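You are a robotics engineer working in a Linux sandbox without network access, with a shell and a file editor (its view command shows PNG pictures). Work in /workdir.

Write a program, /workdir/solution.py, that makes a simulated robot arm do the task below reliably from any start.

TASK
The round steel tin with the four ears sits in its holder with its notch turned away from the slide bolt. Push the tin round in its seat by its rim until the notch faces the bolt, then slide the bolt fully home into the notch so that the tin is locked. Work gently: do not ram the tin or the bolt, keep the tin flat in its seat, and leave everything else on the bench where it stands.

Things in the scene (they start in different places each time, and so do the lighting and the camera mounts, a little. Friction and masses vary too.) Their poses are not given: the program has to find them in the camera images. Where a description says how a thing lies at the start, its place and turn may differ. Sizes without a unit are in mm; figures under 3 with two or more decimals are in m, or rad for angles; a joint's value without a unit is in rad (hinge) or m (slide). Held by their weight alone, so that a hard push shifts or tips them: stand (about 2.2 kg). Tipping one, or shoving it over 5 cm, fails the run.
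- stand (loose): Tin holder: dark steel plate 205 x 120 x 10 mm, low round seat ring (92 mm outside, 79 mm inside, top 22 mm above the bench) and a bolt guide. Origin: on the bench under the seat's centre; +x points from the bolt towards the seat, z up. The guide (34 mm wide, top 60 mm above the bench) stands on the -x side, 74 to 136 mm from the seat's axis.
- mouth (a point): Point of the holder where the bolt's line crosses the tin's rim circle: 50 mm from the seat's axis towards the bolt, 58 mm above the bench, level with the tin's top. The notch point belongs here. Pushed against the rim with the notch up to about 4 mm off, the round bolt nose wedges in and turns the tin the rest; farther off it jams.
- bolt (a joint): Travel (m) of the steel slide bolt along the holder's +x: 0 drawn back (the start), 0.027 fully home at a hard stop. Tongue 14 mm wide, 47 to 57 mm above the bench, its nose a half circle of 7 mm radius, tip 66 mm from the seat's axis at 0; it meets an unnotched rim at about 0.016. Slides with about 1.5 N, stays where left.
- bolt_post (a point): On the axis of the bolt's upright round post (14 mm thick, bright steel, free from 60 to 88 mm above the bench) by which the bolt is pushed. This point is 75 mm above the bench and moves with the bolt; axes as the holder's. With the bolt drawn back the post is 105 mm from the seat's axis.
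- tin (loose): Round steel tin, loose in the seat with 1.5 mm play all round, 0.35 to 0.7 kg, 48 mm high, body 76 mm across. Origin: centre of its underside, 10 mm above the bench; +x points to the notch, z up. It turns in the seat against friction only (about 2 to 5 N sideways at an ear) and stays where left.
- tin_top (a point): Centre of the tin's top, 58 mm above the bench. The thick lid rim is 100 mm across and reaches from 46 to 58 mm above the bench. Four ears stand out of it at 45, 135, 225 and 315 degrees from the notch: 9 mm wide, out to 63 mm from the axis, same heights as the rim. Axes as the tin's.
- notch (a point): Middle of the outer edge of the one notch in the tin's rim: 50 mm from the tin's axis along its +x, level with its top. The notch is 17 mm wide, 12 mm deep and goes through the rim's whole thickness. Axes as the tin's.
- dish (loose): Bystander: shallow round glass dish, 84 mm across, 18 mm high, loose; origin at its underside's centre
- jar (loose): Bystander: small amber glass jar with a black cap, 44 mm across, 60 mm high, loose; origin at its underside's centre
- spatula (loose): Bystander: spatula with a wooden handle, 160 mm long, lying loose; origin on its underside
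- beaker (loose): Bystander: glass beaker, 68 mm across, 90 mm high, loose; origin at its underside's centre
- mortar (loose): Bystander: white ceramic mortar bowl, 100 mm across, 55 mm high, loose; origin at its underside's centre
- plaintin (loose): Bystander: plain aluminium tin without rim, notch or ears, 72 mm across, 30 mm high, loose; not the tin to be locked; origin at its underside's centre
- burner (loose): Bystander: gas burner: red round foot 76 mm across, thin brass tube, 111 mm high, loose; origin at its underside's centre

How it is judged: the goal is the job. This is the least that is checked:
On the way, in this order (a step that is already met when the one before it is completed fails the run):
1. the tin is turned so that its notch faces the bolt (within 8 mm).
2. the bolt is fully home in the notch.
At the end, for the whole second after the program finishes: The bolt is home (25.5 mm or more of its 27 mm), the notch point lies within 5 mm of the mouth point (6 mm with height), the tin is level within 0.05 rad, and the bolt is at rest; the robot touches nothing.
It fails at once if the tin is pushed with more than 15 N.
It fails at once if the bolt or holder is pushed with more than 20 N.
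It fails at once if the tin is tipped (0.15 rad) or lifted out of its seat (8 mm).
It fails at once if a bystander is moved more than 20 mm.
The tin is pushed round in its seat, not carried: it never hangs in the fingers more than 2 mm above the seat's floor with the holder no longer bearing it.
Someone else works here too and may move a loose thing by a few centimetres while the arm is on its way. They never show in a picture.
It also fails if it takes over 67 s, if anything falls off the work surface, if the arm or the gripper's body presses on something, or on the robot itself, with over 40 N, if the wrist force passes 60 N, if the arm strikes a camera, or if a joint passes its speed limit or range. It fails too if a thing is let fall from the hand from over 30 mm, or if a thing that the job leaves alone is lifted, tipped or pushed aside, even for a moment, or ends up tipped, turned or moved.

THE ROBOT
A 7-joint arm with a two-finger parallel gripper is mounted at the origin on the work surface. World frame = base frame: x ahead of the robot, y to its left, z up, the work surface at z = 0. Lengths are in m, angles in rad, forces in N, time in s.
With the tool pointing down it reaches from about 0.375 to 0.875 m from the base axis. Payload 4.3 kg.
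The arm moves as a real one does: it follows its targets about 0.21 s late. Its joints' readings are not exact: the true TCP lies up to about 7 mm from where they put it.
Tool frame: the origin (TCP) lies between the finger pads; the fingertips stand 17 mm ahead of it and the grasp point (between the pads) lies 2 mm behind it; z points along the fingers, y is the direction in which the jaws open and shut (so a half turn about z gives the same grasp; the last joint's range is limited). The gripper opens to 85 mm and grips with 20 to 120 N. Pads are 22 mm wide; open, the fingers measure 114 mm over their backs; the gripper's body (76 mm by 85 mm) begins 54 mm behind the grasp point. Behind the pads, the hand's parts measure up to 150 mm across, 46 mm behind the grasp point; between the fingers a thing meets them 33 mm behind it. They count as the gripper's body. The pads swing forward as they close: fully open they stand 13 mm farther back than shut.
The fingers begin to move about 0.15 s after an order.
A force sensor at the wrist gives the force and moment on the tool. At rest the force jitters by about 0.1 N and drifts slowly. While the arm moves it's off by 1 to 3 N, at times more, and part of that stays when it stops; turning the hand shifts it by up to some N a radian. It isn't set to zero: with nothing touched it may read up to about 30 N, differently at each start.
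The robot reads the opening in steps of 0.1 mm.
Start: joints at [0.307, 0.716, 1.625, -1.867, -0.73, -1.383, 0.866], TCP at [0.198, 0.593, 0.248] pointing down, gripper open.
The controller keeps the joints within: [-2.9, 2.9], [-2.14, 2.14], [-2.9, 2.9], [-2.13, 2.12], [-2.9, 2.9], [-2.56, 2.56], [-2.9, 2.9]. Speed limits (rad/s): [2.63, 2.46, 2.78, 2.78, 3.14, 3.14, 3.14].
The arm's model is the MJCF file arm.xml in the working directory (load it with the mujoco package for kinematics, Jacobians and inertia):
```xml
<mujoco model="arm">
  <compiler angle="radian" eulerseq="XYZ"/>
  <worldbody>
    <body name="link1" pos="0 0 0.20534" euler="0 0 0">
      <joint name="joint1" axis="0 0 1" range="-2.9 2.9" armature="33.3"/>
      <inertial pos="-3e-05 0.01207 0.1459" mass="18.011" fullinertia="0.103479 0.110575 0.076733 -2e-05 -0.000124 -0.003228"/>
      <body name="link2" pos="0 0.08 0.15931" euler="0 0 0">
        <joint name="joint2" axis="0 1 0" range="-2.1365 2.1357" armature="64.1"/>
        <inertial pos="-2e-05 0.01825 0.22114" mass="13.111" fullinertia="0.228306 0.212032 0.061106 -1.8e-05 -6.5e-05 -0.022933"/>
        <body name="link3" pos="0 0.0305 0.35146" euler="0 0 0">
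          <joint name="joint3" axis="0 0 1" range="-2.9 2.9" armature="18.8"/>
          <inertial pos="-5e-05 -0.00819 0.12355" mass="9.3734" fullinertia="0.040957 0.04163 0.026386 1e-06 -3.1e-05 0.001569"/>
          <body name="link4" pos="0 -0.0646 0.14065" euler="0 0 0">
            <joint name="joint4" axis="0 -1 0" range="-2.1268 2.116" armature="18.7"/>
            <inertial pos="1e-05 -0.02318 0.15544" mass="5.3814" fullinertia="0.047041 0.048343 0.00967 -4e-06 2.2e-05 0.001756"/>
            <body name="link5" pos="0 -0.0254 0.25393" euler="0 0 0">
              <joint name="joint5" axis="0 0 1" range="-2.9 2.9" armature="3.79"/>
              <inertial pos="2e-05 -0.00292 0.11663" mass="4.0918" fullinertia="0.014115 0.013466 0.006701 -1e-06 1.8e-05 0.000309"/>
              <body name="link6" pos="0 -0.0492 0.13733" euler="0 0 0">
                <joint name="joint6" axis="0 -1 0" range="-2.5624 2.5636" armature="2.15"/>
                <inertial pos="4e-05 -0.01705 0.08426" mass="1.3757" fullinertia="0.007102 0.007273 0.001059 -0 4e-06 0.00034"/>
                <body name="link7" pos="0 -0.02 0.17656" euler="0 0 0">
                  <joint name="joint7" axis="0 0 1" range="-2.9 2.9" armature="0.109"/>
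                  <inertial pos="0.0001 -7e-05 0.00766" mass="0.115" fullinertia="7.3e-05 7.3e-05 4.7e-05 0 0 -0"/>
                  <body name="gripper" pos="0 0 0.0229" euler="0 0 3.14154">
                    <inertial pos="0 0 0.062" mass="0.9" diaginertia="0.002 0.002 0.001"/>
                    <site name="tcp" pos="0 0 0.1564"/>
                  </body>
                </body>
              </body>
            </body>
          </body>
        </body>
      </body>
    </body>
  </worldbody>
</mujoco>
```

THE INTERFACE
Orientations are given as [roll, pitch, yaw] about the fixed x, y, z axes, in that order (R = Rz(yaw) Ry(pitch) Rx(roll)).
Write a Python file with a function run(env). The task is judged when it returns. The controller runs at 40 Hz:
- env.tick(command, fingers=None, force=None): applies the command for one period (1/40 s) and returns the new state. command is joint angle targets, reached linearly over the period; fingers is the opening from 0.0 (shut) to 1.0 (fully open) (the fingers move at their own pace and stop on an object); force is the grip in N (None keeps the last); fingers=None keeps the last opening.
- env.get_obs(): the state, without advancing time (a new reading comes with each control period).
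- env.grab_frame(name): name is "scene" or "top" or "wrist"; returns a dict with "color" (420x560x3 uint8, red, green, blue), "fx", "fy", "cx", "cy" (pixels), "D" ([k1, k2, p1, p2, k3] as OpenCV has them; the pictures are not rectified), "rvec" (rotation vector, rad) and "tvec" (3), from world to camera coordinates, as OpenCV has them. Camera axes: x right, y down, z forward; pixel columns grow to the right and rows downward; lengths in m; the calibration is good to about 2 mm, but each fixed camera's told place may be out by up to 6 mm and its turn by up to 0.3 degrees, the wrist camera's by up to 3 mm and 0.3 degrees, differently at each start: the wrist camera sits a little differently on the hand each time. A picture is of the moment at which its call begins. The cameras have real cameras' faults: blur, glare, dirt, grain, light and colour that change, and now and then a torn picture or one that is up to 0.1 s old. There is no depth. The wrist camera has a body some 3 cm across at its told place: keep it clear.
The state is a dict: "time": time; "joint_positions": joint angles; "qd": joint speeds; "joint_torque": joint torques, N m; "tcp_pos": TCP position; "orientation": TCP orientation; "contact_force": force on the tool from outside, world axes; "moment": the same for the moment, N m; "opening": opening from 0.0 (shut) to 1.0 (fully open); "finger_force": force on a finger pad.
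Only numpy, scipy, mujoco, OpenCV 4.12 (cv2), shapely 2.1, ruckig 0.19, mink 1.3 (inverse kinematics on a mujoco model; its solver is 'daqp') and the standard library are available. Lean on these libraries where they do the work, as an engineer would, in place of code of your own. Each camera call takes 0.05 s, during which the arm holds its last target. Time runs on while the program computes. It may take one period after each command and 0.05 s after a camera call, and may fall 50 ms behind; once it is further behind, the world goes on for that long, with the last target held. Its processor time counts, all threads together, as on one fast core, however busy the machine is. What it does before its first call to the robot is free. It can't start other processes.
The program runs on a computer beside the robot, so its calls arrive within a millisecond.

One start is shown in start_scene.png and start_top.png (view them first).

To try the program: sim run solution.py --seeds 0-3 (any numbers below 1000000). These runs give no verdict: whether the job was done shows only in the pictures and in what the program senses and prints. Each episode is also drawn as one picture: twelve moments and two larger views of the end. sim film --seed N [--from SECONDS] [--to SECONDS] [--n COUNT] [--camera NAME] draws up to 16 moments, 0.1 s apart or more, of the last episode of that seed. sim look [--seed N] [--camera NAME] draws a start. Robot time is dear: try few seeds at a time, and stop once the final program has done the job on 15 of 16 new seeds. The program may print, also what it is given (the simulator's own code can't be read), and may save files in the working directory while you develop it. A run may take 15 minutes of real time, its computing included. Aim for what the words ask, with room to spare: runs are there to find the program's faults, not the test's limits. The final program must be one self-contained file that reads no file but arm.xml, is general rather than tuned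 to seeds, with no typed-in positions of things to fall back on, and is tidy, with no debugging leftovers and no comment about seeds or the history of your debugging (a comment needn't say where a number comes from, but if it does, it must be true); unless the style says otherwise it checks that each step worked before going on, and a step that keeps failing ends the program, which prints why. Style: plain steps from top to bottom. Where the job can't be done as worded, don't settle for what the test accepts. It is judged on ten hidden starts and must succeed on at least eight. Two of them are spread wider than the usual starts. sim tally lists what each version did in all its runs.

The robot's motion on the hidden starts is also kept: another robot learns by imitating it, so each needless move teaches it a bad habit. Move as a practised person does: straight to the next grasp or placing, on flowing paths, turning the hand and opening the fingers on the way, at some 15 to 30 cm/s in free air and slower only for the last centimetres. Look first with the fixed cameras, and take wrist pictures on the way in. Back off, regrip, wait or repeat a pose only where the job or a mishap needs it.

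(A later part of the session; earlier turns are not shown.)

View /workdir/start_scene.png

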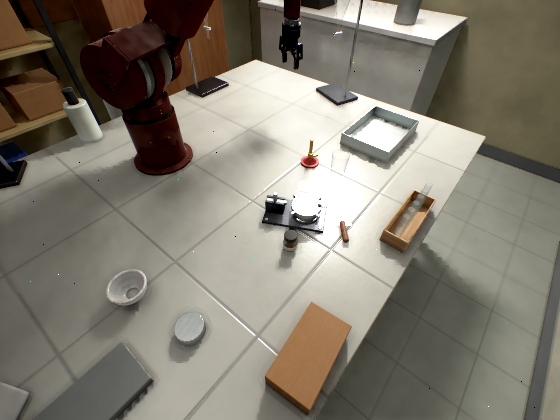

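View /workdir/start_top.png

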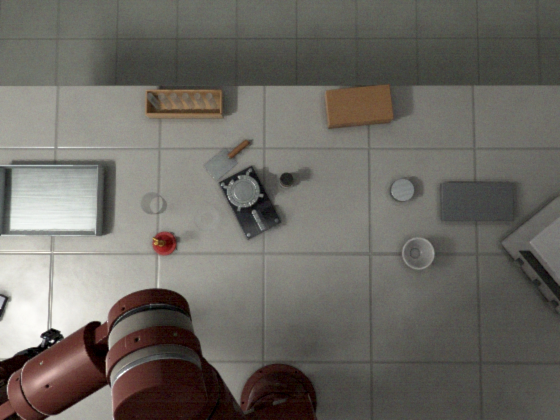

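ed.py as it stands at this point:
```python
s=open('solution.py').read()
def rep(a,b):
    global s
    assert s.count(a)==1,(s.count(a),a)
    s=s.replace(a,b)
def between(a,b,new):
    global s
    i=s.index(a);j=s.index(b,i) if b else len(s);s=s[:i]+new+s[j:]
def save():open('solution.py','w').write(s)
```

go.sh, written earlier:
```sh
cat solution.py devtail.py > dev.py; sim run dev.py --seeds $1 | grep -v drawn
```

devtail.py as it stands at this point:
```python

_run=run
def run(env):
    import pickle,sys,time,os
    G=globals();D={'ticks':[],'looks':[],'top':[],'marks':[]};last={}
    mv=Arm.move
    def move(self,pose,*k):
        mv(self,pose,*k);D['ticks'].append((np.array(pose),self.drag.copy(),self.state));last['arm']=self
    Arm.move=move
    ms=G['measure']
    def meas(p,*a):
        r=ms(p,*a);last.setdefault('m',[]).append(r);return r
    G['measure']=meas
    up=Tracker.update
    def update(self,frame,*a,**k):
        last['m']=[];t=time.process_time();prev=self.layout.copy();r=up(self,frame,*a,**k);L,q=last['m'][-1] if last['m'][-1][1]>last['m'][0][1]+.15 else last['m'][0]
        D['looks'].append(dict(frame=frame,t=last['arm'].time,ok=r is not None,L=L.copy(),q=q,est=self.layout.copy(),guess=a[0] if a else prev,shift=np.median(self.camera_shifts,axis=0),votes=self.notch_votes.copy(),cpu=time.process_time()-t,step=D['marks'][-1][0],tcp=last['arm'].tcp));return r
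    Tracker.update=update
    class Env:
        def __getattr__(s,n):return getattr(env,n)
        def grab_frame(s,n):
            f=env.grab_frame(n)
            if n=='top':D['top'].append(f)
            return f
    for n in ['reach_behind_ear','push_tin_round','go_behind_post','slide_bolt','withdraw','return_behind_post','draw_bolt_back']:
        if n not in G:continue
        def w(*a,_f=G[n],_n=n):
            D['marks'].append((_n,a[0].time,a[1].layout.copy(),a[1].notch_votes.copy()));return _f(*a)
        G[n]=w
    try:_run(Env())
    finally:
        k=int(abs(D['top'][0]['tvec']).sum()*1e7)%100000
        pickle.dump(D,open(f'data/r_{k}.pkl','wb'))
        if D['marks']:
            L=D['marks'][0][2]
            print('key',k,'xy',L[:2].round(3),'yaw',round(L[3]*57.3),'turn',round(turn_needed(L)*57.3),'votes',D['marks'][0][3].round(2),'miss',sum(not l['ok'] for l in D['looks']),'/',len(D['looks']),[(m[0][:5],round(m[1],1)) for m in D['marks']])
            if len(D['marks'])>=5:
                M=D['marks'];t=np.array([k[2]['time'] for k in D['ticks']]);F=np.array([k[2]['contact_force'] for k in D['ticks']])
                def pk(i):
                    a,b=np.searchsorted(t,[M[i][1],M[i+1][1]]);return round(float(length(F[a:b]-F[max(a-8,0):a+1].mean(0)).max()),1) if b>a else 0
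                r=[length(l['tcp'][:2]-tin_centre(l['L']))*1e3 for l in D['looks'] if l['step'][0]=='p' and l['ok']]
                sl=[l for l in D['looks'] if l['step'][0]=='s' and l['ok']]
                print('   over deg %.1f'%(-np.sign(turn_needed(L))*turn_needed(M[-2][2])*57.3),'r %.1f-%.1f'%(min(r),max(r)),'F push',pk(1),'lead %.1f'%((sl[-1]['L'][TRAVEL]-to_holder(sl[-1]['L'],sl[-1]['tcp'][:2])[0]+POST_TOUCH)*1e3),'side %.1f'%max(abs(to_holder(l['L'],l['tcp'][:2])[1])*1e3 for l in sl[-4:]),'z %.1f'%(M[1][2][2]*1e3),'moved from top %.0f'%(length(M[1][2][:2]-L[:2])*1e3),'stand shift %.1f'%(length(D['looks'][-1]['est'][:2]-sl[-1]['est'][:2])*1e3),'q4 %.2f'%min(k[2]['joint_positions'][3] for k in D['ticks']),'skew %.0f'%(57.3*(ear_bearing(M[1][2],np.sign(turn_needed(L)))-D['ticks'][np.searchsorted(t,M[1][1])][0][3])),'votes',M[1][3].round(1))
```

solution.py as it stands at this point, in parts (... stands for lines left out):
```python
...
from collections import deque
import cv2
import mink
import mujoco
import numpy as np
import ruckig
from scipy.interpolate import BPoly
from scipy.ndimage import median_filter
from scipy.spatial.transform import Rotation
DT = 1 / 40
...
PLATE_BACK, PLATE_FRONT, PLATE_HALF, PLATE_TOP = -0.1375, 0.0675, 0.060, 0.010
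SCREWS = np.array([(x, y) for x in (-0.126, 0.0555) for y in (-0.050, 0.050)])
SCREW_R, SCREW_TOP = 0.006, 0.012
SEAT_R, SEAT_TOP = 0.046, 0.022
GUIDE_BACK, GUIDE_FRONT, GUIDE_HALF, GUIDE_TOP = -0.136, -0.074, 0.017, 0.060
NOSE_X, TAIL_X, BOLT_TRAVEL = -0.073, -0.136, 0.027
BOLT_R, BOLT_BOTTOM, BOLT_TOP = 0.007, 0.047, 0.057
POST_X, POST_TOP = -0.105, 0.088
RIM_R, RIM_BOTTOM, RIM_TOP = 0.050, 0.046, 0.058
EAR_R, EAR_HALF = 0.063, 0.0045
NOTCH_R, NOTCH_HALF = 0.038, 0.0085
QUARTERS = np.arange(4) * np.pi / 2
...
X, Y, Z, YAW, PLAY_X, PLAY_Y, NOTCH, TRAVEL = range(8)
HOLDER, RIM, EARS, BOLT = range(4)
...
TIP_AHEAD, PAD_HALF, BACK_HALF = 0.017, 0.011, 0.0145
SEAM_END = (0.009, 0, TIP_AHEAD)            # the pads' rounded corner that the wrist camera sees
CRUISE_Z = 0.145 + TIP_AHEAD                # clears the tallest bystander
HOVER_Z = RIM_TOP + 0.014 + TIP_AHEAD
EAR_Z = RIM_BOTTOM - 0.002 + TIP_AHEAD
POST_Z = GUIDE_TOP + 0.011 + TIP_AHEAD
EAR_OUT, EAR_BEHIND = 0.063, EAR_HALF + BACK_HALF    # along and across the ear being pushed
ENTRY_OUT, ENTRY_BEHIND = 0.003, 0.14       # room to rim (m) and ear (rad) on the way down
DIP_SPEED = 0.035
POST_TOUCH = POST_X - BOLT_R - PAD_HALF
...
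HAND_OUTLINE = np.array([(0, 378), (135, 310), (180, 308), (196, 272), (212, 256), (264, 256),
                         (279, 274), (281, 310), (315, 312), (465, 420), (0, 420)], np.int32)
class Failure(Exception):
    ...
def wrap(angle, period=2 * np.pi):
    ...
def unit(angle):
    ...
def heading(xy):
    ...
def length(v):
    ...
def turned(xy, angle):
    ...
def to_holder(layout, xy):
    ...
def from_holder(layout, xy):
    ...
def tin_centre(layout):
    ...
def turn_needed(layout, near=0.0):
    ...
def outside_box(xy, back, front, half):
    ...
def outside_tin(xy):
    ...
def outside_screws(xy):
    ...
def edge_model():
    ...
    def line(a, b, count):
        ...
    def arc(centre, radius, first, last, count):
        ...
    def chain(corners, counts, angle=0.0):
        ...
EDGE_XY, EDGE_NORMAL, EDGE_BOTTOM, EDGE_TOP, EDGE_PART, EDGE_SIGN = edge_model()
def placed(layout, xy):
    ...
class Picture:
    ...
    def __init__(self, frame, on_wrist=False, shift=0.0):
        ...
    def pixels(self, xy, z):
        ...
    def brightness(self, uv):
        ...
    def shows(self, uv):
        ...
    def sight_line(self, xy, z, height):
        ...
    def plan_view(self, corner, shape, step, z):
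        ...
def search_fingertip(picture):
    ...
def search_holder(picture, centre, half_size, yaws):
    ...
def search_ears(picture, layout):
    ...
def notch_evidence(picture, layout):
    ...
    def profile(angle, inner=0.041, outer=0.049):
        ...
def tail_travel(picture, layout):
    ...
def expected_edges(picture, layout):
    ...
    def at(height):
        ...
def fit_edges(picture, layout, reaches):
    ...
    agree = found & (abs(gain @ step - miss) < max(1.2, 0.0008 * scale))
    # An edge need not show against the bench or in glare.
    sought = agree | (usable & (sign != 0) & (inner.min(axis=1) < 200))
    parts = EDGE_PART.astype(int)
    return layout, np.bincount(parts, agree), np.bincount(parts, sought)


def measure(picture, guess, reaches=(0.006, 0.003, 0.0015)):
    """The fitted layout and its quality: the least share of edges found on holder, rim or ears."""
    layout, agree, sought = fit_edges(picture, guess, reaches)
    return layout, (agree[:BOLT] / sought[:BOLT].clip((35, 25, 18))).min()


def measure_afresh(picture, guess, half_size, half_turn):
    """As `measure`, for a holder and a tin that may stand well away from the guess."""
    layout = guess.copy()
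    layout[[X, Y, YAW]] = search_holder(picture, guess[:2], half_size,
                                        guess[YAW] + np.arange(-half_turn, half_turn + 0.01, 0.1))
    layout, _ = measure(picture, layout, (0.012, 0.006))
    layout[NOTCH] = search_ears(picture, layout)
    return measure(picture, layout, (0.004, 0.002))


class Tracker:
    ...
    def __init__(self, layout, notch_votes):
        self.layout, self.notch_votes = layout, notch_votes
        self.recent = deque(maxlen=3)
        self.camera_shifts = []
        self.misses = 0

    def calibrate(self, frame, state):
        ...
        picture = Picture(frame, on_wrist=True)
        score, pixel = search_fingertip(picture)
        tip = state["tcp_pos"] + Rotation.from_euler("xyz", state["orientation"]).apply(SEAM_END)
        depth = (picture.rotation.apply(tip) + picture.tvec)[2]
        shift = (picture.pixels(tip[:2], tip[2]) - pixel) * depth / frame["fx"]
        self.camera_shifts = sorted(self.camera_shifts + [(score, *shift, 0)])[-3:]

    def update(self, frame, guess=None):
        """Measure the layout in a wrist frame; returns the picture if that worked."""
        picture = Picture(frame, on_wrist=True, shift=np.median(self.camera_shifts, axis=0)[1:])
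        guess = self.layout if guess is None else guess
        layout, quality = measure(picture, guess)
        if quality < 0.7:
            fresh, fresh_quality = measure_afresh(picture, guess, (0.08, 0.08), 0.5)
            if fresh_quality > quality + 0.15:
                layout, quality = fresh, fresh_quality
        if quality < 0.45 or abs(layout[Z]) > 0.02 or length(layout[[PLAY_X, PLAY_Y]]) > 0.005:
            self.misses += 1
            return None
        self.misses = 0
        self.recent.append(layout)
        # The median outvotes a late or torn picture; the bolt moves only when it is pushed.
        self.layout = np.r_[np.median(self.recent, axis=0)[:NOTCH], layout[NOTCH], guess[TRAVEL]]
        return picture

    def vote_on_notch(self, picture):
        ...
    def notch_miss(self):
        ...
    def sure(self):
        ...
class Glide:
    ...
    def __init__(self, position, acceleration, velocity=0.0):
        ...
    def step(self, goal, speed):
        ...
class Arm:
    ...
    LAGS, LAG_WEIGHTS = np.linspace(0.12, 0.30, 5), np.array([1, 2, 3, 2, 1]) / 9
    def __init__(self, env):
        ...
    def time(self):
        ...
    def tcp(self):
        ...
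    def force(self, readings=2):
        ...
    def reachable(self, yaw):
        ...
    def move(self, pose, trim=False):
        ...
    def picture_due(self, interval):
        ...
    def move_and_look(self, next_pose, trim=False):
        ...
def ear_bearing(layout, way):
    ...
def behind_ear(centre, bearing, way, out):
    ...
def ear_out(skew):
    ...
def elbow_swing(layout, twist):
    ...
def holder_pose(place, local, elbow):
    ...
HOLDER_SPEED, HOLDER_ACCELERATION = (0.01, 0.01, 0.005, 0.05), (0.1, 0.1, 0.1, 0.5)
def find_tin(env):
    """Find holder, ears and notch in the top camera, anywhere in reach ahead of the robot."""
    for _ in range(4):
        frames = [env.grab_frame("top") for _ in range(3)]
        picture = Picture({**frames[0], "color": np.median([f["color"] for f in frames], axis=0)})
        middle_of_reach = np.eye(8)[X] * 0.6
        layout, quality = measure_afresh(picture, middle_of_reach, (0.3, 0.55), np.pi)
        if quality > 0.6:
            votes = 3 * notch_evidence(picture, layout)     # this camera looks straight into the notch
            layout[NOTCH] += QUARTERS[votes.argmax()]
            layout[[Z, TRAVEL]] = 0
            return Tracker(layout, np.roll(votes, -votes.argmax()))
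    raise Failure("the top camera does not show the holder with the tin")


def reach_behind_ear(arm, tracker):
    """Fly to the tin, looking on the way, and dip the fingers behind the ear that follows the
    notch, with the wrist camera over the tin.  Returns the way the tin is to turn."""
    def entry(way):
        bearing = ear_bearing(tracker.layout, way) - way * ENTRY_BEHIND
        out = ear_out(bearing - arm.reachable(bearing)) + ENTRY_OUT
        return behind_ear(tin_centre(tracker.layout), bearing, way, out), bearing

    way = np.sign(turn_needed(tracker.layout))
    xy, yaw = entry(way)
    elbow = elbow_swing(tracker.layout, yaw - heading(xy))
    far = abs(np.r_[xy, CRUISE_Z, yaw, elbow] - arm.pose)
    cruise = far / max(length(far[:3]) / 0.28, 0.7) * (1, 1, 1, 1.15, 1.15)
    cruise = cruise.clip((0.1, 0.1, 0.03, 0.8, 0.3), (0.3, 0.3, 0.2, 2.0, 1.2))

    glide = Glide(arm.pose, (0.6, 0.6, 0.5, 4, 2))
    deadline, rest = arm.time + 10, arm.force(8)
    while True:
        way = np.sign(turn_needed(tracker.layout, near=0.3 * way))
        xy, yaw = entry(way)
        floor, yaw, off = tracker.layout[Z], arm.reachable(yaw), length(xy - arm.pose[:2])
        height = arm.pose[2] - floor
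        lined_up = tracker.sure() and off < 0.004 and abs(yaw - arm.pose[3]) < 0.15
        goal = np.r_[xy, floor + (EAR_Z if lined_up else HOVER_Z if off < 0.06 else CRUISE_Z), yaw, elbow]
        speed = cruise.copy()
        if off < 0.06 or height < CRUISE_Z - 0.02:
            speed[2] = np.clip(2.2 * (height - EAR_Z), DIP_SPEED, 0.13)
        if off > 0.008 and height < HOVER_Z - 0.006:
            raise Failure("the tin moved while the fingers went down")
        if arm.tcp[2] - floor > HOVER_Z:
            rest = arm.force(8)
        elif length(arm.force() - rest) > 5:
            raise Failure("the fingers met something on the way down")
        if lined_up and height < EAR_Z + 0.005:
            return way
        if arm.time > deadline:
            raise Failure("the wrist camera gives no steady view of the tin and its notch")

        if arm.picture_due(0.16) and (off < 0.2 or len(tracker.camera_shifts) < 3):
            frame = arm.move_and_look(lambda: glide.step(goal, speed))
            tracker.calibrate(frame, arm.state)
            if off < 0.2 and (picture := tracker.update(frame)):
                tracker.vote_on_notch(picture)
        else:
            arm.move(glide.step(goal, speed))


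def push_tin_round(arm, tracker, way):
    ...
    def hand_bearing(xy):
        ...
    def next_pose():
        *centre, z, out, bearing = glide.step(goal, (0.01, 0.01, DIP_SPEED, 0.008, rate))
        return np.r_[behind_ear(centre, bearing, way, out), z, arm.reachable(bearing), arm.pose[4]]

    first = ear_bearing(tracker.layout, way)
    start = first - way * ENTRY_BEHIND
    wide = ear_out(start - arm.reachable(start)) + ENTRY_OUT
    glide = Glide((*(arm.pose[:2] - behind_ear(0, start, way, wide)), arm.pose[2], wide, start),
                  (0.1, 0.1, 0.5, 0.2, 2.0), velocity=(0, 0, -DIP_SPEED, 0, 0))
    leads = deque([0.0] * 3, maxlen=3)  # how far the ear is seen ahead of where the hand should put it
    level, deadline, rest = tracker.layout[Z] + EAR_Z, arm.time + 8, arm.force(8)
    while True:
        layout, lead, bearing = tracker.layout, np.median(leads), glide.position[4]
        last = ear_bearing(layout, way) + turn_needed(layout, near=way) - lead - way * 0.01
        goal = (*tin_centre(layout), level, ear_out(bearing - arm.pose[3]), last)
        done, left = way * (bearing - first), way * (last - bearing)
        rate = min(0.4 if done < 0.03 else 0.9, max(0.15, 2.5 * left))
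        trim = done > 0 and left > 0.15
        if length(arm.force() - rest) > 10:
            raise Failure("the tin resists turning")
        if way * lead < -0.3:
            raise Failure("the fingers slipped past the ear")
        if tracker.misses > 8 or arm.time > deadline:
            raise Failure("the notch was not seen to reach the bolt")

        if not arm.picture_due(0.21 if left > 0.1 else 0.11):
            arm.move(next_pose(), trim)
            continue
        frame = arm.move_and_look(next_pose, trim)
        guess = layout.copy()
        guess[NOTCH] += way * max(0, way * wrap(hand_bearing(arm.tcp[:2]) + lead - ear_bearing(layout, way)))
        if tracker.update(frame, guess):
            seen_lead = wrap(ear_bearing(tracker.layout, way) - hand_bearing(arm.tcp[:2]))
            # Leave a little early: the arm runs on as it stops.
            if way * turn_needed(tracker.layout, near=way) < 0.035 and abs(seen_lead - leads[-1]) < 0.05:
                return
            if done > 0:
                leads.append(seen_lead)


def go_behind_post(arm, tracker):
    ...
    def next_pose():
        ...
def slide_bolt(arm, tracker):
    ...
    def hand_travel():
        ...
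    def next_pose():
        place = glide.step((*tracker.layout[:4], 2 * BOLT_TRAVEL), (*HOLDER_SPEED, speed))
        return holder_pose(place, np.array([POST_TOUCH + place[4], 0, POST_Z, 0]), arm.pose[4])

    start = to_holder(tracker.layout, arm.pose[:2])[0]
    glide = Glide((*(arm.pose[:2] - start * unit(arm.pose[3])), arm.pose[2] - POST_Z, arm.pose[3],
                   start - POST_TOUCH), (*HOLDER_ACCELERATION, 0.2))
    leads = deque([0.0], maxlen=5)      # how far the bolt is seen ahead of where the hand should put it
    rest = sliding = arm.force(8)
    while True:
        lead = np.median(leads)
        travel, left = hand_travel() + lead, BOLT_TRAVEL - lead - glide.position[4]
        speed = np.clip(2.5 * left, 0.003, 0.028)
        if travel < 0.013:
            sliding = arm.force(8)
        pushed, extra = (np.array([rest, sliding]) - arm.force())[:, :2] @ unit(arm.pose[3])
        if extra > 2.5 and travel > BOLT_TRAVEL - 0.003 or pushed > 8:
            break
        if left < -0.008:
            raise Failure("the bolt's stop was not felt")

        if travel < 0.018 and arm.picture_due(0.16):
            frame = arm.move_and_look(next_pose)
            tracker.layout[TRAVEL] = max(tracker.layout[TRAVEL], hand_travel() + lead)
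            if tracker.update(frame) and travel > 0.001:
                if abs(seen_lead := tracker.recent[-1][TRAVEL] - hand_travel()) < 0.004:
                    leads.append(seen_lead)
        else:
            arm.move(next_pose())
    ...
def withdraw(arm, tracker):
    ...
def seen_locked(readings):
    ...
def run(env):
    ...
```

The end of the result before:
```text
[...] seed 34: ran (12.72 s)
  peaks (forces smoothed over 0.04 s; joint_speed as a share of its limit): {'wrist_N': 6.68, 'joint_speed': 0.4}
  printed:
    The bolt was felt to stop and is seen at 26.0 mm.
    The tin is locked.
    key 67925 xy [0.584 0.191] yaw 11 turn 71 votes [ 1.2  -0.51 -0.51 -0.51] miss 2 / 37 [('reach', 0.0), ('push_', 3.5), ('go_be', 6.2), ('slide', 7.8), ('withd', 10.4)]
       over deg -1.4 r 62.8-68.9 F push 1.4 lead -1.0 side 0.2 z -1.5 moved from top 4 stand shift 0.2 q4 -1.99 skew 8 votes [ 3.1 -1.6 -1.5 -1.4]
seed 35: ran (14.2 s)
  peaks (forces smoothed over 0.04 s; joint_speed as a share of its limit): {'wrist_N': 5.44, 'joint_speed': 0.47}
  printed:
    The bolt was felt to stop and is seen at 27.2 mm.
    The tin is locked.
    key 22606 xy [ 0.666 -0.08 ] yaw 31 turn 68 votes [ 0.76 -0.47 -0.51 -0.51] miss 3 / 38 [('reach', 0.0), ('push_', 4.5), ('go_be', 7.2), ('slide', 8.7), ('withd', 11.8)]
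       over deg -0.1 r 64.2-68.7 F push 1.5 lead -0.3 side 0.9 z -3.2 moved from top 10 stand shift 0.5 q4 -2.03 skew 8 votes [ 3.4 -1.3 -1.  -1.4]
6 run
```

```bash
cd /workdir; python show.py 39494 | tail -22;cp m.png ma.png; python show.py 7969 "[9,12,14,16,17,18,19,20,21,23,25,27]" | sed -n '10,36p'
```

View /workdir/m0.png

View /workdir/ma.png

```text
6.90 push_ 1 q0.94 [ 596.1 -131.4   -1.5   -1.6   -1.2   -0.4  206.1   -0.7] turn -28.2 cpu 8 tcp [ -3.6 -65.9] r 65.5 
7.15 push_ 1 q0.88 [ 596.  -131.6   -1.5   -1.6   -1.1   -0.2  193.    -2.3] turn -14.9 cpu 8 tcp [-17.8 -63.7] r 65.6 
7.33 push_ 1 q0.79 [ 595.6 -131.4   -0.7   -1.8   -0.6    0.1  187.3   -1.4] turn -9.1 cpu 11 tcp [-24.2 -62.2] r 66.6 
7.47 push_ 1 q0.83 [ 595.5 -131.2   -0.5   -1.8   -0.6    0.1  184.8   -1.2] turn -6.5 cpu 8 tcp [-27.5 -61.5] r 67.2 
7.62 push_ 1 q0.74 [ 595.3 -131.    -0.4   -1.9   -0.5   -0.1  183.     0.2] turn -4.9 cpu 10 tcp [-29.6 -61.2] r 67.8 
7.78 push_ 1 q0.77 [ 595.4 -131.    -0.3   -1.8   -0.5    0.   182.3    3.3] turn -4.1 cpu 11 tcp [-30.7 -60.9] r 68.0 
7.92 push_ 1 q0.74 [ 595.3 -131.1   -0.4   -1.7   -0.5    0.2  181.9    3.9] turn -3.4 cpu 11 tcp [-31.4 -60.5] r 68.1 
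8.07 push_ 1 q0.72 [ 595.4 -131.1   -0.5   -1.7   -0.5    0.7  180.3    3.5] turn -1.3 cpu 8 tcp [-32.7 -59. ] r 67.8 
8.95 go_be 1 q0.89 [ 595.7 -131.7   -1.6   -1.5   -1.1    1.3  179.     3.5] turn 1.0 cpu 11 tcp [-54.4 -63. ] r 83.4 
9.15 go_be 1 q0.83 [ 596.3 -131.5   -1.4   -1.6   -1.7    1.3  179.2    1.5] turn 0.7 cpu 12 tcp [-88.5 -54.2] r 103.0 
9.35 go_be 1 q0.82 [ 595.9 -131.    -2.2   -1.7   -1.4    1.4  179.2    1. ] turn 0.7 cpu 12 tcp [-118.5  -36. ] r 122.9 
9.55 go_be 1 q0.81 [ 596.  -130.9   -2.2   -1.8   -1.1    1.4  179.3    0.3] turn 0.5 cpu 8 tcp [-133.7  -14.4] r 133.4 
9.75 slide 1 q0.80 [ 596.1 -130.8   -2.2   -1.7   -1.1    1.1  179.2   -0.1] turn 0.4 cpu 10 tcp [-132.3   -4.7] r 131.3 
9.95 slide 1 q0.80 [ 596.1 -130.9   -2.2   -1.7   -1.1    1.2  179.3   -0. ] turn 0.3 cpu 10 tcp [-132.5   -2.4] r 131.4 
10.15 slide 1 q0.79 [ 596.1 -130.8   -2.1   -1.7   -1.2    1.1  179.3    0.5] turn 0.3 cpu 8 tcp [-130.1   -0.6] r 128.9 
10.35 slide 1 q0.79 [ 595.9 -131.    -2.2   -1.7   -1.     1.1  179.2    1.8] turn 0.3 cpu 8 tcp [-121.6   -0.3] r 120.5 
10.55 slide 1 q0.79 [ 595.9 -131.1   -2.1   -1.8   -1.1    1.1  179.1    6.5] turn 0.3 cpu 10 tcp [-116.8   -0.2] r 115.7 
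10.75 slide 1 q0.79 [ 595.8 -131.1   -2.1   -1.7   -1.     1.1  179.1   12.3] turn 0.4 cpu 8 tcp [-110.9    0.1] r 109.9 
10.95 slide 1 q0.69 [ 595.9 -131.1   -1.9   -1.6   -1.1    1.   179.1   17.6] turn 0.4 cpu 25 tcp [-105.7    0.1] r 104.6 
13.10 withd 1 q0.79 [ 596.  -131.1   -2.    -1.7   -0.7    0.9  179.2   26.1] turn 0.2 cpu 6 tcp [-111.5    2.8] r 110.7 
13.25 withd 1 q0.78 [ 596.2 -131.3   -2.2   -1.7   -0.9    0.9  179.1   26.3] turn 0.2 cpu 8 tcp [-118.5    2.3] r 117.6 
13.40 withd 1 q0.81 [ 596.2 -131.4   -2.3   -1.7   -0.7    0.9  179.    26.3] turn 0.3 cpu 7 tcp [-122.1    1.4] r 121.3 
4.38 reach 1 q0.80 [ 498.2 -177.4    0.5   14.5    0.9    0.9  283.9    0. ] turn -88.7 cpu 8 tcp [ 68.1 -26.8] r 72.4 [ 1.2 -1.3 -1.2 -1.7]
4.58 reach 1 q0.80 [ 498.2 -177.5   -0.4   14.4    0.9    1.1  283.8    0. ] turn -88.4 cpu 8 tcp [ 68.9 -26.7] r 73.1 [ 1.2 -1.4 -1.4 -1.7]
4.83 push_ 1 q0.72 [ 498.2 -177.3    0.9   14.3    0.8    0.6  284.1    0. ] turn -89.4 cpu 8 tcp [ 68.6 -26.9] r 72.9 
5.08 push_ 1 q0.80 [ 498.  -177.2    0.8   14.2    0.9    0.5  284.     0. ] turn -89.4 cpu 8 tcp [ 67.1 -27.6] r 71.8 
5.33 push_ 1 q0.90 [ 497.9 -177.2    0.6   14.2    0.9    0.5  283.9    0. ] turn -89.4 cpu 4 tcp [ 63.1 -31.7] r 69.9 
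5.58 push_ 1 q0.80 [ 497.8 -177.3    0.1   14.1    0.9    0.5  282.1    0. ] turn -87.7 cpu 8 tcp [ 58.6 -36.6] r 68.4 
5.83 push_ 1 q0.88 [ 497.7 -177.5   -0.3   14.2    0.6   -0.1  276.     0. ] turn -82.1 cpu 4 tcp [ 53.5 -43.7] r 68.5 
6.08 push_ 1 q0.94 [ 497.8 -177.5   -0.2   14.5    0.5   -0.2  263.1    0. ] turn -68.9 cpu 8 tcp [ 41.8 -53. ] r 67.0 
6.33 push_ 1 q0.83 [ 497.6 -177.3    0.    14.3   -0.3   -0.1  250.6    0. ] turn -56.2 cpu 8 tcp [ 28.9 -59.4] r 66.2 
6.58 push_ 1 q0.87 [ 497.5 -177.4   -0.3   14.5   -0.2    0.1  237.6    0. ] turn -42.9 cpu 7 tcp [ 14.6 -64.5] r 66.2 
6.83 push_ 1 q0.88 [ 497.4 -177.5   -0.5   14.5   -0.3    0.2  224.6   -4.4] turn -29.7 cpu 8 tcp [ -0.2 -66. ] r 66.3 
7.08 push_ 1 q0.85 [ 497.1 -176.9   -0.3   14.8   -0.4   -0.   211.8   -0.1] turn -17.0 cpu 8 tcp [-15.3 -64.5] r 66.3 
7.22 push_ 1 q0.51 [ 497.7 -179.3    0.1   13.7   -1.     2.4  205.5   -0.1] turn -8.8 cpu 23 tcp [-21.2 -60.3] r 66.2 
7.38 push_ 1 q0.51 [ 497.7 -179.2    0.3   13.1   -1.     2.3  201.5   -0. ] turn -5.6 cpu 24 tcp [-24.8 -59.1] r 66.2 
7.53 push_ 0 q0.39 [ 497.6 -178.9    0.2   12.7   -0.9    2.   199.9    0.8] turn -4.8 cpu 24 tcp [-26.2 -59. ] r 66.3 
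7.67 push_ 0 q0.37 [ 497.7 -179.4    0.3   12.3   -1.1    2.5  198.6    0.6] turn -3.2 cpu 25 tcp [-27.3 -58.1] r 66.4 
7.83 push_ 0 q0.42 [ 497.5 -178.9    0.2   12.7   -0.9    2.   197.1    0.9] turn -1.9 cpu 24 tcp [-29.3 -57.6] r 66.3 
7.97 push_ 0 q0.42 [ 497.6 -178.9    0.2   12.7   -1.     2.   196.7    1. ] turn -1.6 cpu 23 tcp [-29.6 -57.5] r 66.3 
8.12 push_ 0 q0.41 [ 497.6 -179.2    0.3   12.6   -1.     2.3  196.7    1.5] turn -1.3 cpu 24 tcp [-29.4 -57.2] r 66.3 
8.28 push_ 0 q0.41 [ 497.7 -179.4    0.2   12.4   -1.1    2.4  196.7    1.4] turn -1.3 cpu 27 tcp [-29.2 -57.2] r 66.4 
8.43 push_ 0 q0.38 [ 497.6 -179.2    0.2   12.4   -1.     2.3  196.7    0.3] turn -1.5 cpu 20 tcp [-29.2 -57.4] r 66.4 
8.57 push_ 0 q0.38 [ 497.5 -179.1    0.2   12.5   -0.9    2.2  196.7    0.8] turn -1.5 cpu 27 tcp [-29.2 -57.4] r 66.4 
8.72 push_ 0 q0.41 [ 497.5 -179.     0.2   12.6   -0.9    2.   196.7    0.3] turn -1.6 cpu 24 tcp [-29.3 -57.6] r 66.4 
9.32 withd 1 q0.80 [ 496.2 -176.7   -0.3   15.4   -0.1   -0.2  194.6    1.2] turn 0.6 cpu 10 tcp [-44.6 -68.7] r 81.7 
9.47 withd 1 q0.92 [ 496.7 -177.1   -0.9   14.8   -0.7    0.1  194.6    2. ] turn 0.5 cpu 4 tcp [-52.5 -72.3] r 89.2 
9.62 withd 1 q0.93 [ 496.7 -177.    -1.    14.9   -0.6   -0.1  194.4    1.7] turn 0.5 cpu 8 tcp [-50.3 -75.4] r 90.3 
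9.78 withd 1 q0.85 [ 496.6 -177.2   -1.1   14.8   -0.6   -0.   194.5    1. ] turn 0.4 cpu 11 tcp [-49.  -77.3] r 91.3
```

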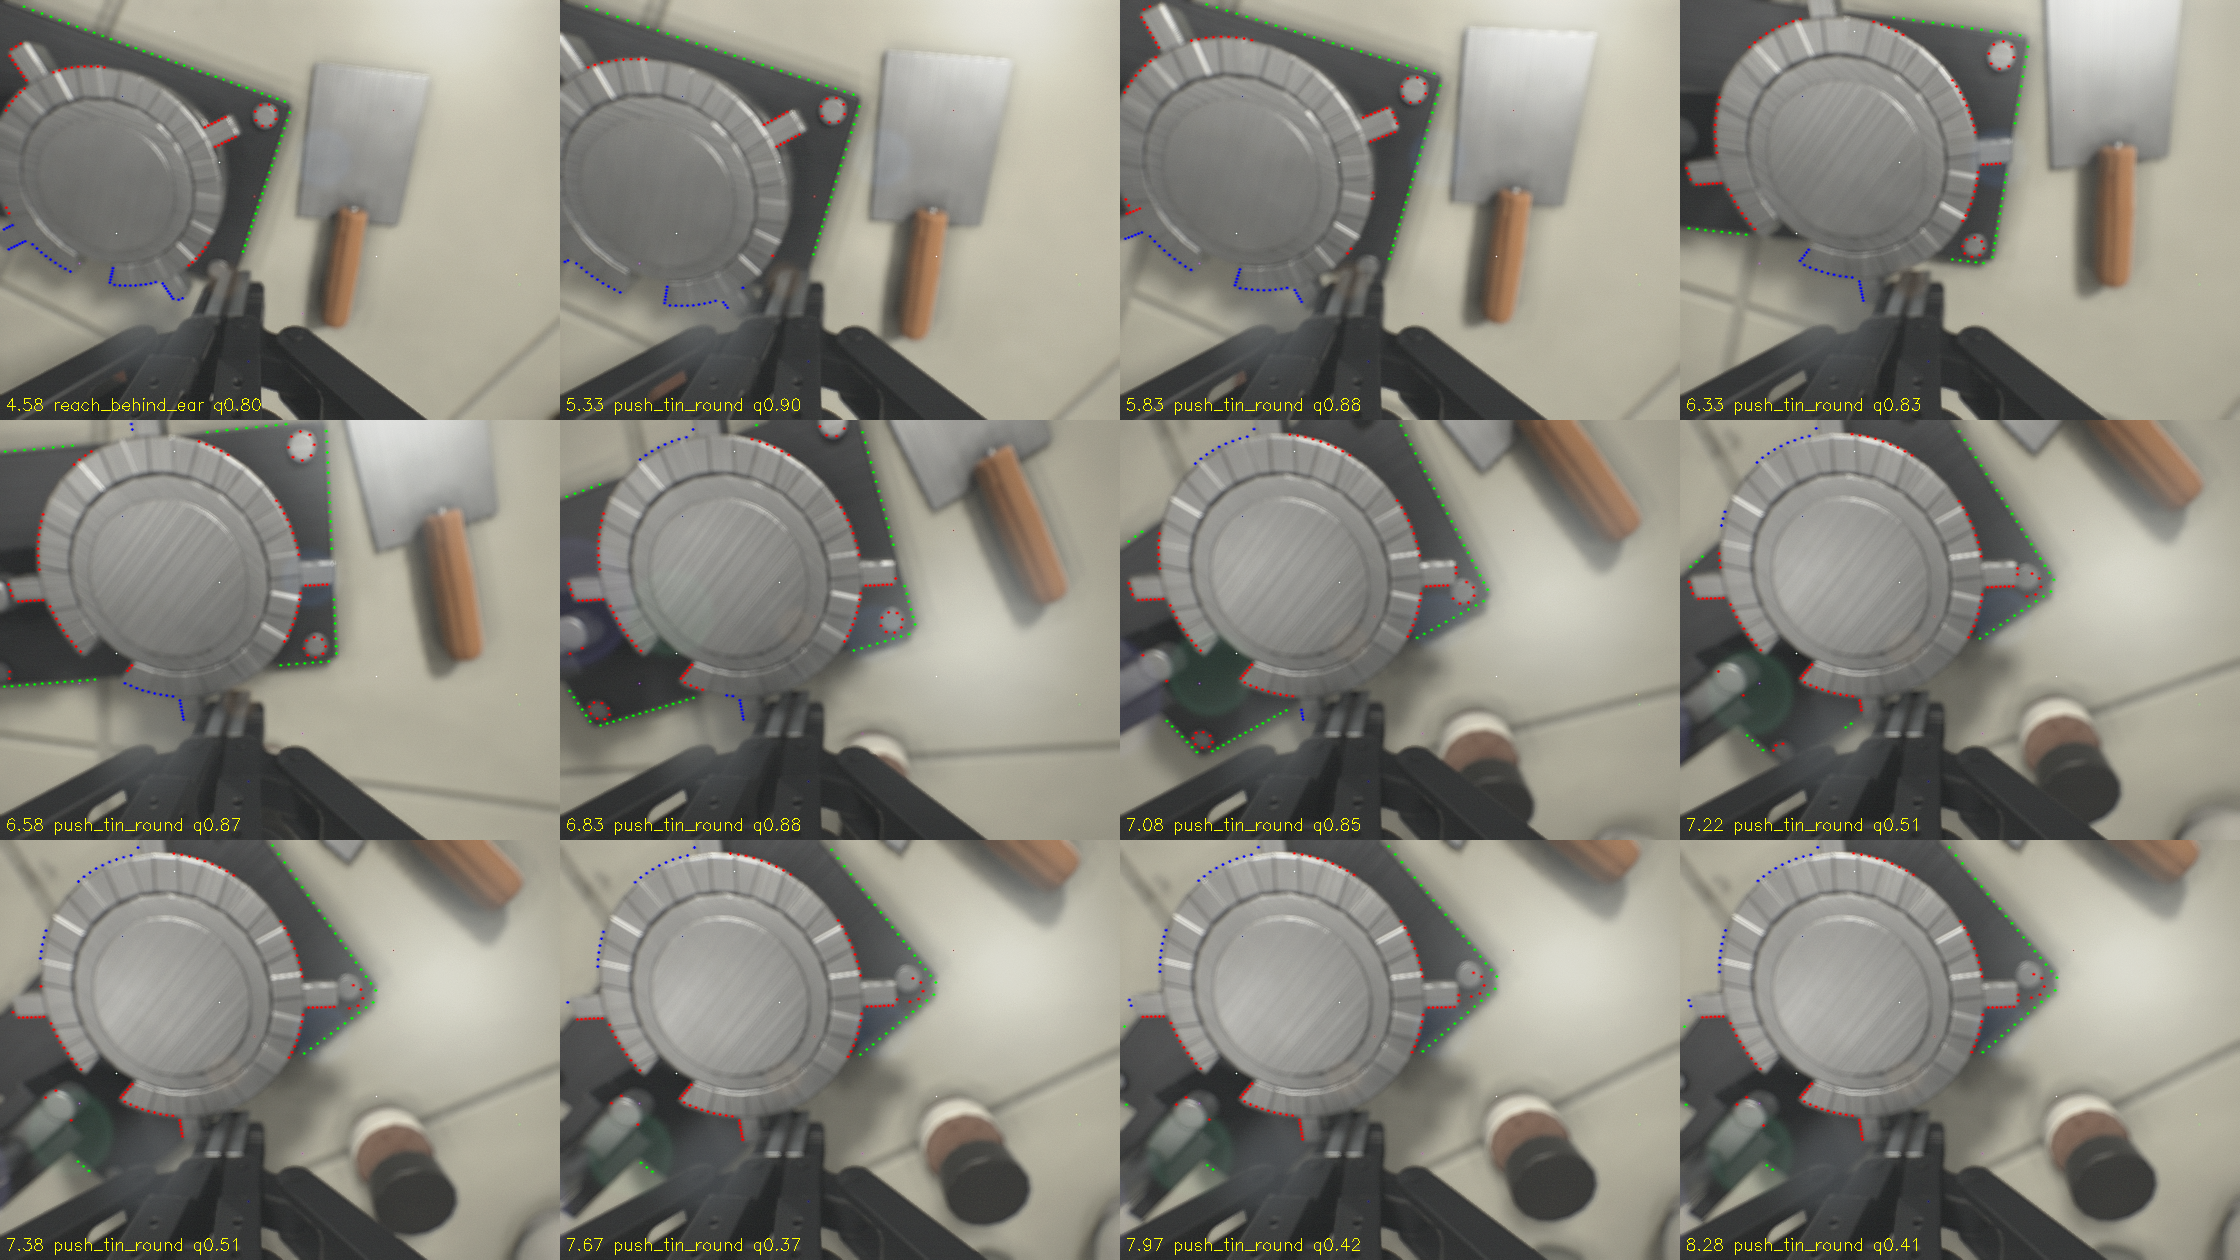

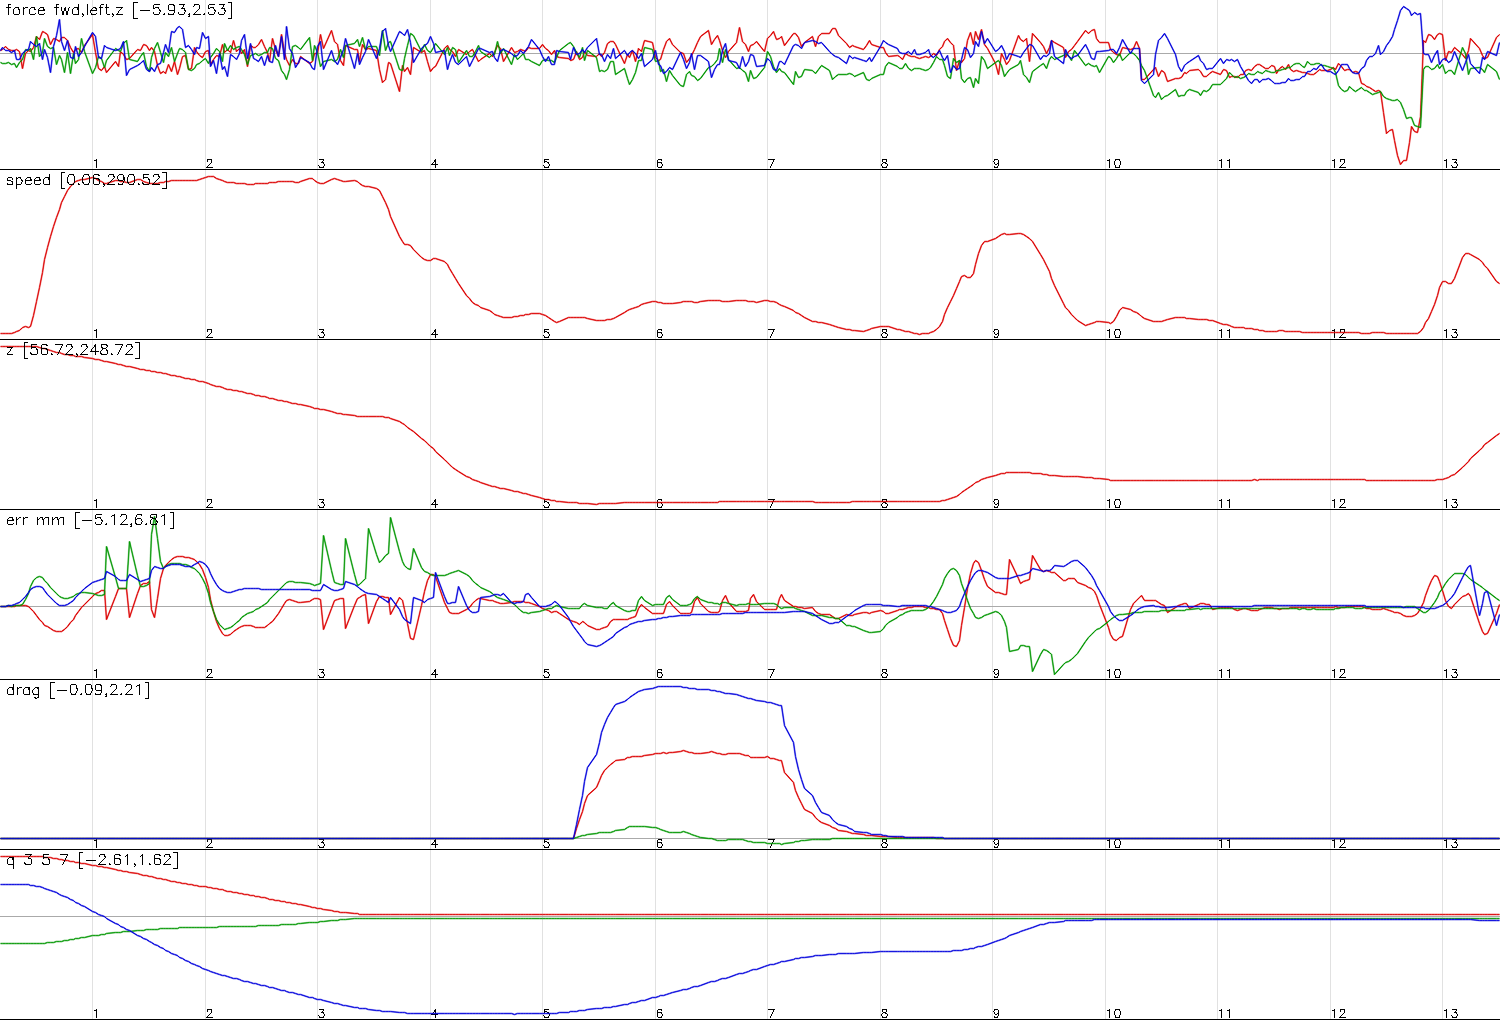

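```bash
cd /workdir; cat > t8.py <<'E'
import pickle,glob
from solution import *
np.set_printoptions(precision=1,suppress=True,linewidth=190)
for p in sorted(glob.glob('data/r_*')):
    D=pickle.load(open(p,'rb'));G=lambda c:np.array([l['L'] for l in D['looks'] if l['ok'] and l['step'][0]==c]);way=np.sign(turn_needed(D['marks'][0][2]))
    S=np.median(G('s')[:4],0);R=G('r')
    sh=[]
    for l in D['looks']:
        if l['step'][0]=='p':
            _,a,u=fit_edges(Picture(l['frame'],True,l['shift'][1:]),l['guess'],(.006,.003,.0015));sh.append(a[:3]/u[:3].clip((35,25,18)))
    print(p[7:12],int(way),'yaw err last3, last7, top',np.array([np.median(R[-3:,YAW]),np.median(R[-7:,YAW]),D['marks'][0][2][YAW]]-S[YAW])*57.3,'play',turned(S[4:6],-S[YAW])*[1e3,way*1e3],'run on %.1f'%(way*(S[NOTCH]-G('p')[-1,NOTCH])*57.3),'min share',np.min(sh,0)*100)
E
OMP_NUM_THREADS=1 python t8.py
```

```text
13387 1 yaw err last3, last7, top [ 0.2  0.1 -0.3] play [-1.4  0.3] run on 0.3 min share [45.7 86.1 44.4]
20496 1 yaw err last3, last7, top [0.4 0.2 0.4] play [-1.8 -0.6] run on 0.6 min share [48.6 93.2 55.6]
22606 1 yaw err last3, last7, top [ 0.2  0.1 -0.4] play [-0.7 -0.2] run on 1.8 min share [78.9 82.7 96. ]
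27670 -1 yaw err last3, last7, top [-0.3 -0.3 -0.3] play [-0.8 -1.5] run on 1.9 min share [ 51.4 100.   77.8]
27982 -1 yaw err last3, last7, top [-0.3 -0.2 -0.2] play [-1.2 -0.4] run on 1.2 min share [56.8 95.  88.5]
37680 1 yaw err last3, last7, top [ 1.   0.3 -0. ] play [-1.4 -0. ] run on 0.3 min share [37.1 88.6 55.6]
39494 -1 yaw err last3, last7, top [-0.9 -0.7 -0.2] play [-1.1 -1.1] run on 1.1 min share [57.8 89.1 55.6]
50230 -1 yaw err last3, last7, top [-0.1 -0.1 -0.6] play [-0.3 -1.6] run on 0.3 min share [45.7 76.  77.8]
61835 1 yaw err last3, last7, top [0.3 0.3 0. ] play [-1.6 -0.5] run on 0.8 min share [40.  93.3 55.6]
67925 1 yaw err last3, last7, top [ 0.4  0.3 -0.1] play [-1.   0.5] run on 1.3 min share [ 76.2  93.6 100. ]
68201 1 yaw err last3, last7, top [0.2 0.  0.2] play [-2.  -0.5] run on 1.4 min share [51.4 75.  72.2]
70647 1 yaw err last3, last7, top [ 0.3  0.  -0.2] play [-1.3  0.7] run on -0.0 min share [79.3 88.9 86.7]
76148 1 yaw err last3, last7, top [ 0.7  0.4 -0.4] play [-1.4 -0.5] run on 1.1 min share [37.1 86.4 61.1]
7969. -1 yaw err last3, last7, top [-0.1 -0.1 -0.3] play [-0.6  0.1] run on 7.3 min share [36.8 80.  72.2]
84092 -1 yaw err last3, last7, top [-0.5 -0.3 -0. ] play [-1.1 -0.3] run on 0.4 min share [ 60.6 100.   81. ]
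89525 1 yaw err last3, last7, top [0.2 0.1 0. ] play [-1.1 -0.2] run on 0.8 min share [48.6 93.5 55.6]
91743 -1 yaw err last3, last7, top [-0.6 -0.4 -0.3] play [-0.9 -1. ] run on 0.6 min share [71.1 83.7 95.7]
```

```bash
cd /workdir; python - <<'E'
from ed import *
between("def measure(","def measure_afresh",'''def measure(picture, guess, reaches=(0.006, 0.003, 0.0015)):
    """The fitted layout, and the share of the edges found on holder, rim and ears."""
    layout, agree, sought = fit_edges(picture, guess, reaches)
    return layout, agree[:BOLT] / sought[:BOLT].clip((35, 25, 15))


''')
between("    def update(self","        self.misses = 0\n        self.recent.append",'''    def update(self, frame, guess=None, tin_only=False):
        """Measure the layout in a wrist frame; returns the picture if that worked.  With
        tin_only, for when the tin hides most of the plate, the holder just follows the tin's centre."""
        picture = Picture(frame, on_wrist=True, shift=np.median(self.camera_shifts, axis=0)[1:])
        guess = self.layout if guess is None else guess
        parts = [RIM, EARS] if tin_only else [HOLDER, RIM, EARS]
        layout, shares = measure(picture, guess)
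        if shares[parts].min() < 0.7:
            fresh, fresh_shares = measure_afresh(picture, guess, (0.08, 0.08), 0.5)
            if fresh_shares[parts].min() > shares[parts].min() + 0.15:
                layout, shares = fresh, fresh_shares
        if tin_only:
            layout[:NOTCH] = (*tin_centre(layout), guess[Z], guess[YAW], 0, 0)
        if shares[parts].min() < 0.45 or abs(layout[Z]) > 0.02 or length(layout[[PLAY_X, PLAY_Y]]) > 0.005:
            self.misses += 1
            return None
''')
rep("layout, quality = measure_afresh(picture, middle_of_reach, (0.3, 0.55), np.pi)\n        if quality > 0.6:","layout, shares = measure_afresh(picture, middle_of_reach, (0.3, 0.55), np.pi)\n        if shares[[HOLDER, RIM]].min() > 0.6:")
rep("        if tracker.update(frame, guess):\n","        if tracker.update(frame, guess, tin_only=True):\n")
rep("- lead - way * 0.01\n","- lead - way * 0.015\n")
rep("near=way) < 0.035 and","near=way) < 0.04 and")
rep("        if tracker.misses > 8 or","        if tracker.misses > 2 and left < 0.002:\n            return      # dazzled at the end of the sweep; the next step checks the notch\n        if tracker.misses > 8 or")
rep("*= 0.99","*= 0.985")
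rep("(1, 1, 1, 1.15, 1.15)","(1, 1, 1, 1.15, 1.3)")
rep('''                leads.append(seen_lead)
        else:
            arm.move(next_pose())
    tracker.layout[TRAVEL] = min''','''                leads.append(seen_lead)
        else:
            arm.move(next_pose())
    tracker.layout[TRAVEL] = min''')
save()
d=open('devtail.py').read()
d=d.replace("last.setdefault('m',[]).append(r)","last.setdefault('m',[]).append((r[0],r[1][1 if D['marks'] and D['marks'][-1][0][0]=='p' else 0:].min()))")
open('devtail.py','w').write(d)
E
cat > inj.sh <<'E'
(cat solution.py; echo "$2"; cat devtail.py) > dev.py; sim run dev.py --seeds $1 | grep -v drawn
E
sh go.sh 26
echo MOVED; sh inj.sh 40 '
_ft=find_tin
def find_tin(env):
    t=_ft(env);t.layout+=[.035,.035,0,.25,0,0,.25,0];return t'
echo WRONGNOTCH; sh inj.sh 41 '
_ft=find_tin
def find_tin(env):
    t=_ft(env);t.layout[NOTCH]+=np.pi;t.notch_votes=np.array([0,-.3,-.1,-.3]);return t'
echo SKEW; sh inj.sh 1 '
elbow_swing=lambda l,t:-.6'
echo OVERSHOOT; sh inj.sh 42 '
_pt=push_tin_round;_n=[]
def push_tin_round(a,t,w):
    if not _n:
        _n.append(1)
        for l in (t.layout,*t.recent):l[YAW]+=w*.12
    _pt(a,t,w)'
```

```text
seed 26: ran (14.7 s)
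  peaks (forces smoothed over 0.04 s; joint_speed as a share of its limit): {'wrist_N': 6.06, 'joint_speed': 0.6}
  printed:
    The bolt was felt to stop and is seen at 27.5 mm.
    The tin is locked.
    key 7969 xy [ 0.492 -0.166] yaw 14 turn -88 votes [ 1.2  -0.42 -0.51 -0.51] miss 1 / 39 [('reach', 0.0), ('push_', 4.7), ('go_be', 7.8), ('slide', 9.4), ('withd', 12.4)]
       over deg -0.4 r 66.1-72.8 F push 1.5 lead 0.2 side 0.4 z 0.3 moved from top 13 stand shift 0.3 q4 -2.09 skew 26 votes [ 1.4 -1.4 -1.5 -1.7]
1 run
MOVED
seed 40: ran (14.62 s)
  peaks (forces smoothed over 0.04 s; joint_speed as a share of its limit): {'wrist_N': 6.65, 'joint_speed': 0.63}
  printed:
    The bolt was felt to stop and is seen at 26.5 mm.
    The tin is locked.
    key 90324 xy [0.562 0.035] yaw -16 turn -135 votes [ 1.2  -0.41 -0.51 -0.51] miss 2 / 45 [('reach', 0.0), ('push_', 4.5), ('go_be', 8.6), ('slide', 10.1), ('withd', 12.3)]
       over deg 1.4 r 66.0-70.4 F push 1.7 lead -2.2 side 0.9 z -2.3 moved from top 46 stand shift 0.3 q4 -2.06 skew 3 votes [ 4.7 -1.9 -2.  -0.9]
1 run
WRONGNOTCH
seed 41: ran (19.83 s, 0.08 s of it while the program computed)
  peaks (forces smoothed over 0.04 s; joint_speed as a share of its limit): {'wrist_N': 7.26, 'joint_speed': 0.59}
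  printed:
    The bolt was felt to stop and is seen at 26.8 mm.
    The tin is locked.
    key 6311 xy [0.561 0.155] yaw 22 turn -28 votes [ 0.  -0.3 -0.1 -0.3] miss 14 / 67 [('reach', 0.0), ('push_', 8.6), ('go_be', 13.0), ('slide', 14.6), ('withd', 17.5)]
       over deg 0.2 r 66.6-72.5 F push 2.3 lead 1.6 side 0.4 z 0.9 moved from top 16 stand shift 0.0 q4 -1.99 skew 428 votes [ 3.4 -1.3 -2.2 -2.7]
1 run
SKEW
seed 1: stopped at 33.25 s: the program stopped with an error, or used up its computing time (33.25 s)
  peaks (forces smoothed over 0.04 s; joint_speed as a share of its limit): {'wrist_N': 1.26, 'joint_speed': 0.81}
  printed:
    Traceback (most recent call last):
      File "/workdir/dev.py", line 825, in run
        pickle.dump(D,open(f'data/r_{k}.pkl','wb'))
        ~~~~~~~~~~~^^^^^^^^^^^^^^^^^^^^^^^^^^^^^^^^
    OSError: [Errno 27] File too large
    Attempt 1 failed: the wrist camera gives no steady view of the tin and its notch.
    Attempt 2 failed: the wrist camera gives no steady view of the tin and its notch.
    Attempt 3 failed: the wrist camera gives no steady view of the tin and its notch.
    Giving up: the tin was not seen locked after three attempts.
1 run
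OVERSHOOT
seed 42: ran (21.01 s, 0.06 s of it while the program computed)
  peaks (forces smoothed over 0.04 s; joint_speed as a share of its limit): {'wrist_N': 5.61, 'joint_speed': 0.49}
  printed:
    Attempt 1 failed: the notch stopped 6.1 mm from the bolt's line.
    The bolt was felt to stop and is seen at 26.9 mm.
    The tin is locked.
    key 55092 xy [0.696 0.03 ] yaw 13 turn 102 votes [ 1.2  -0.51 -0.46 -0.51] miss 5 / 69 [('reach', 0.0), ('push_', 4.4), ('go_be', 7.9), ('withd', 9.5), ('reach', 10.4), ('push_', 12.6), ('go_be', 14.2), ('slide', 15.8), ('withd', 18.6)]
       over deg 0.4 r 63.3-69.6 F push 2.2 lead 0.5 side 0.5 z -0.7 moved from top 6 stand shift 0.3 q4 -1.96 skew 8 votes [ 3.6 -1.9 -0.6 -0.4]
1 run
```

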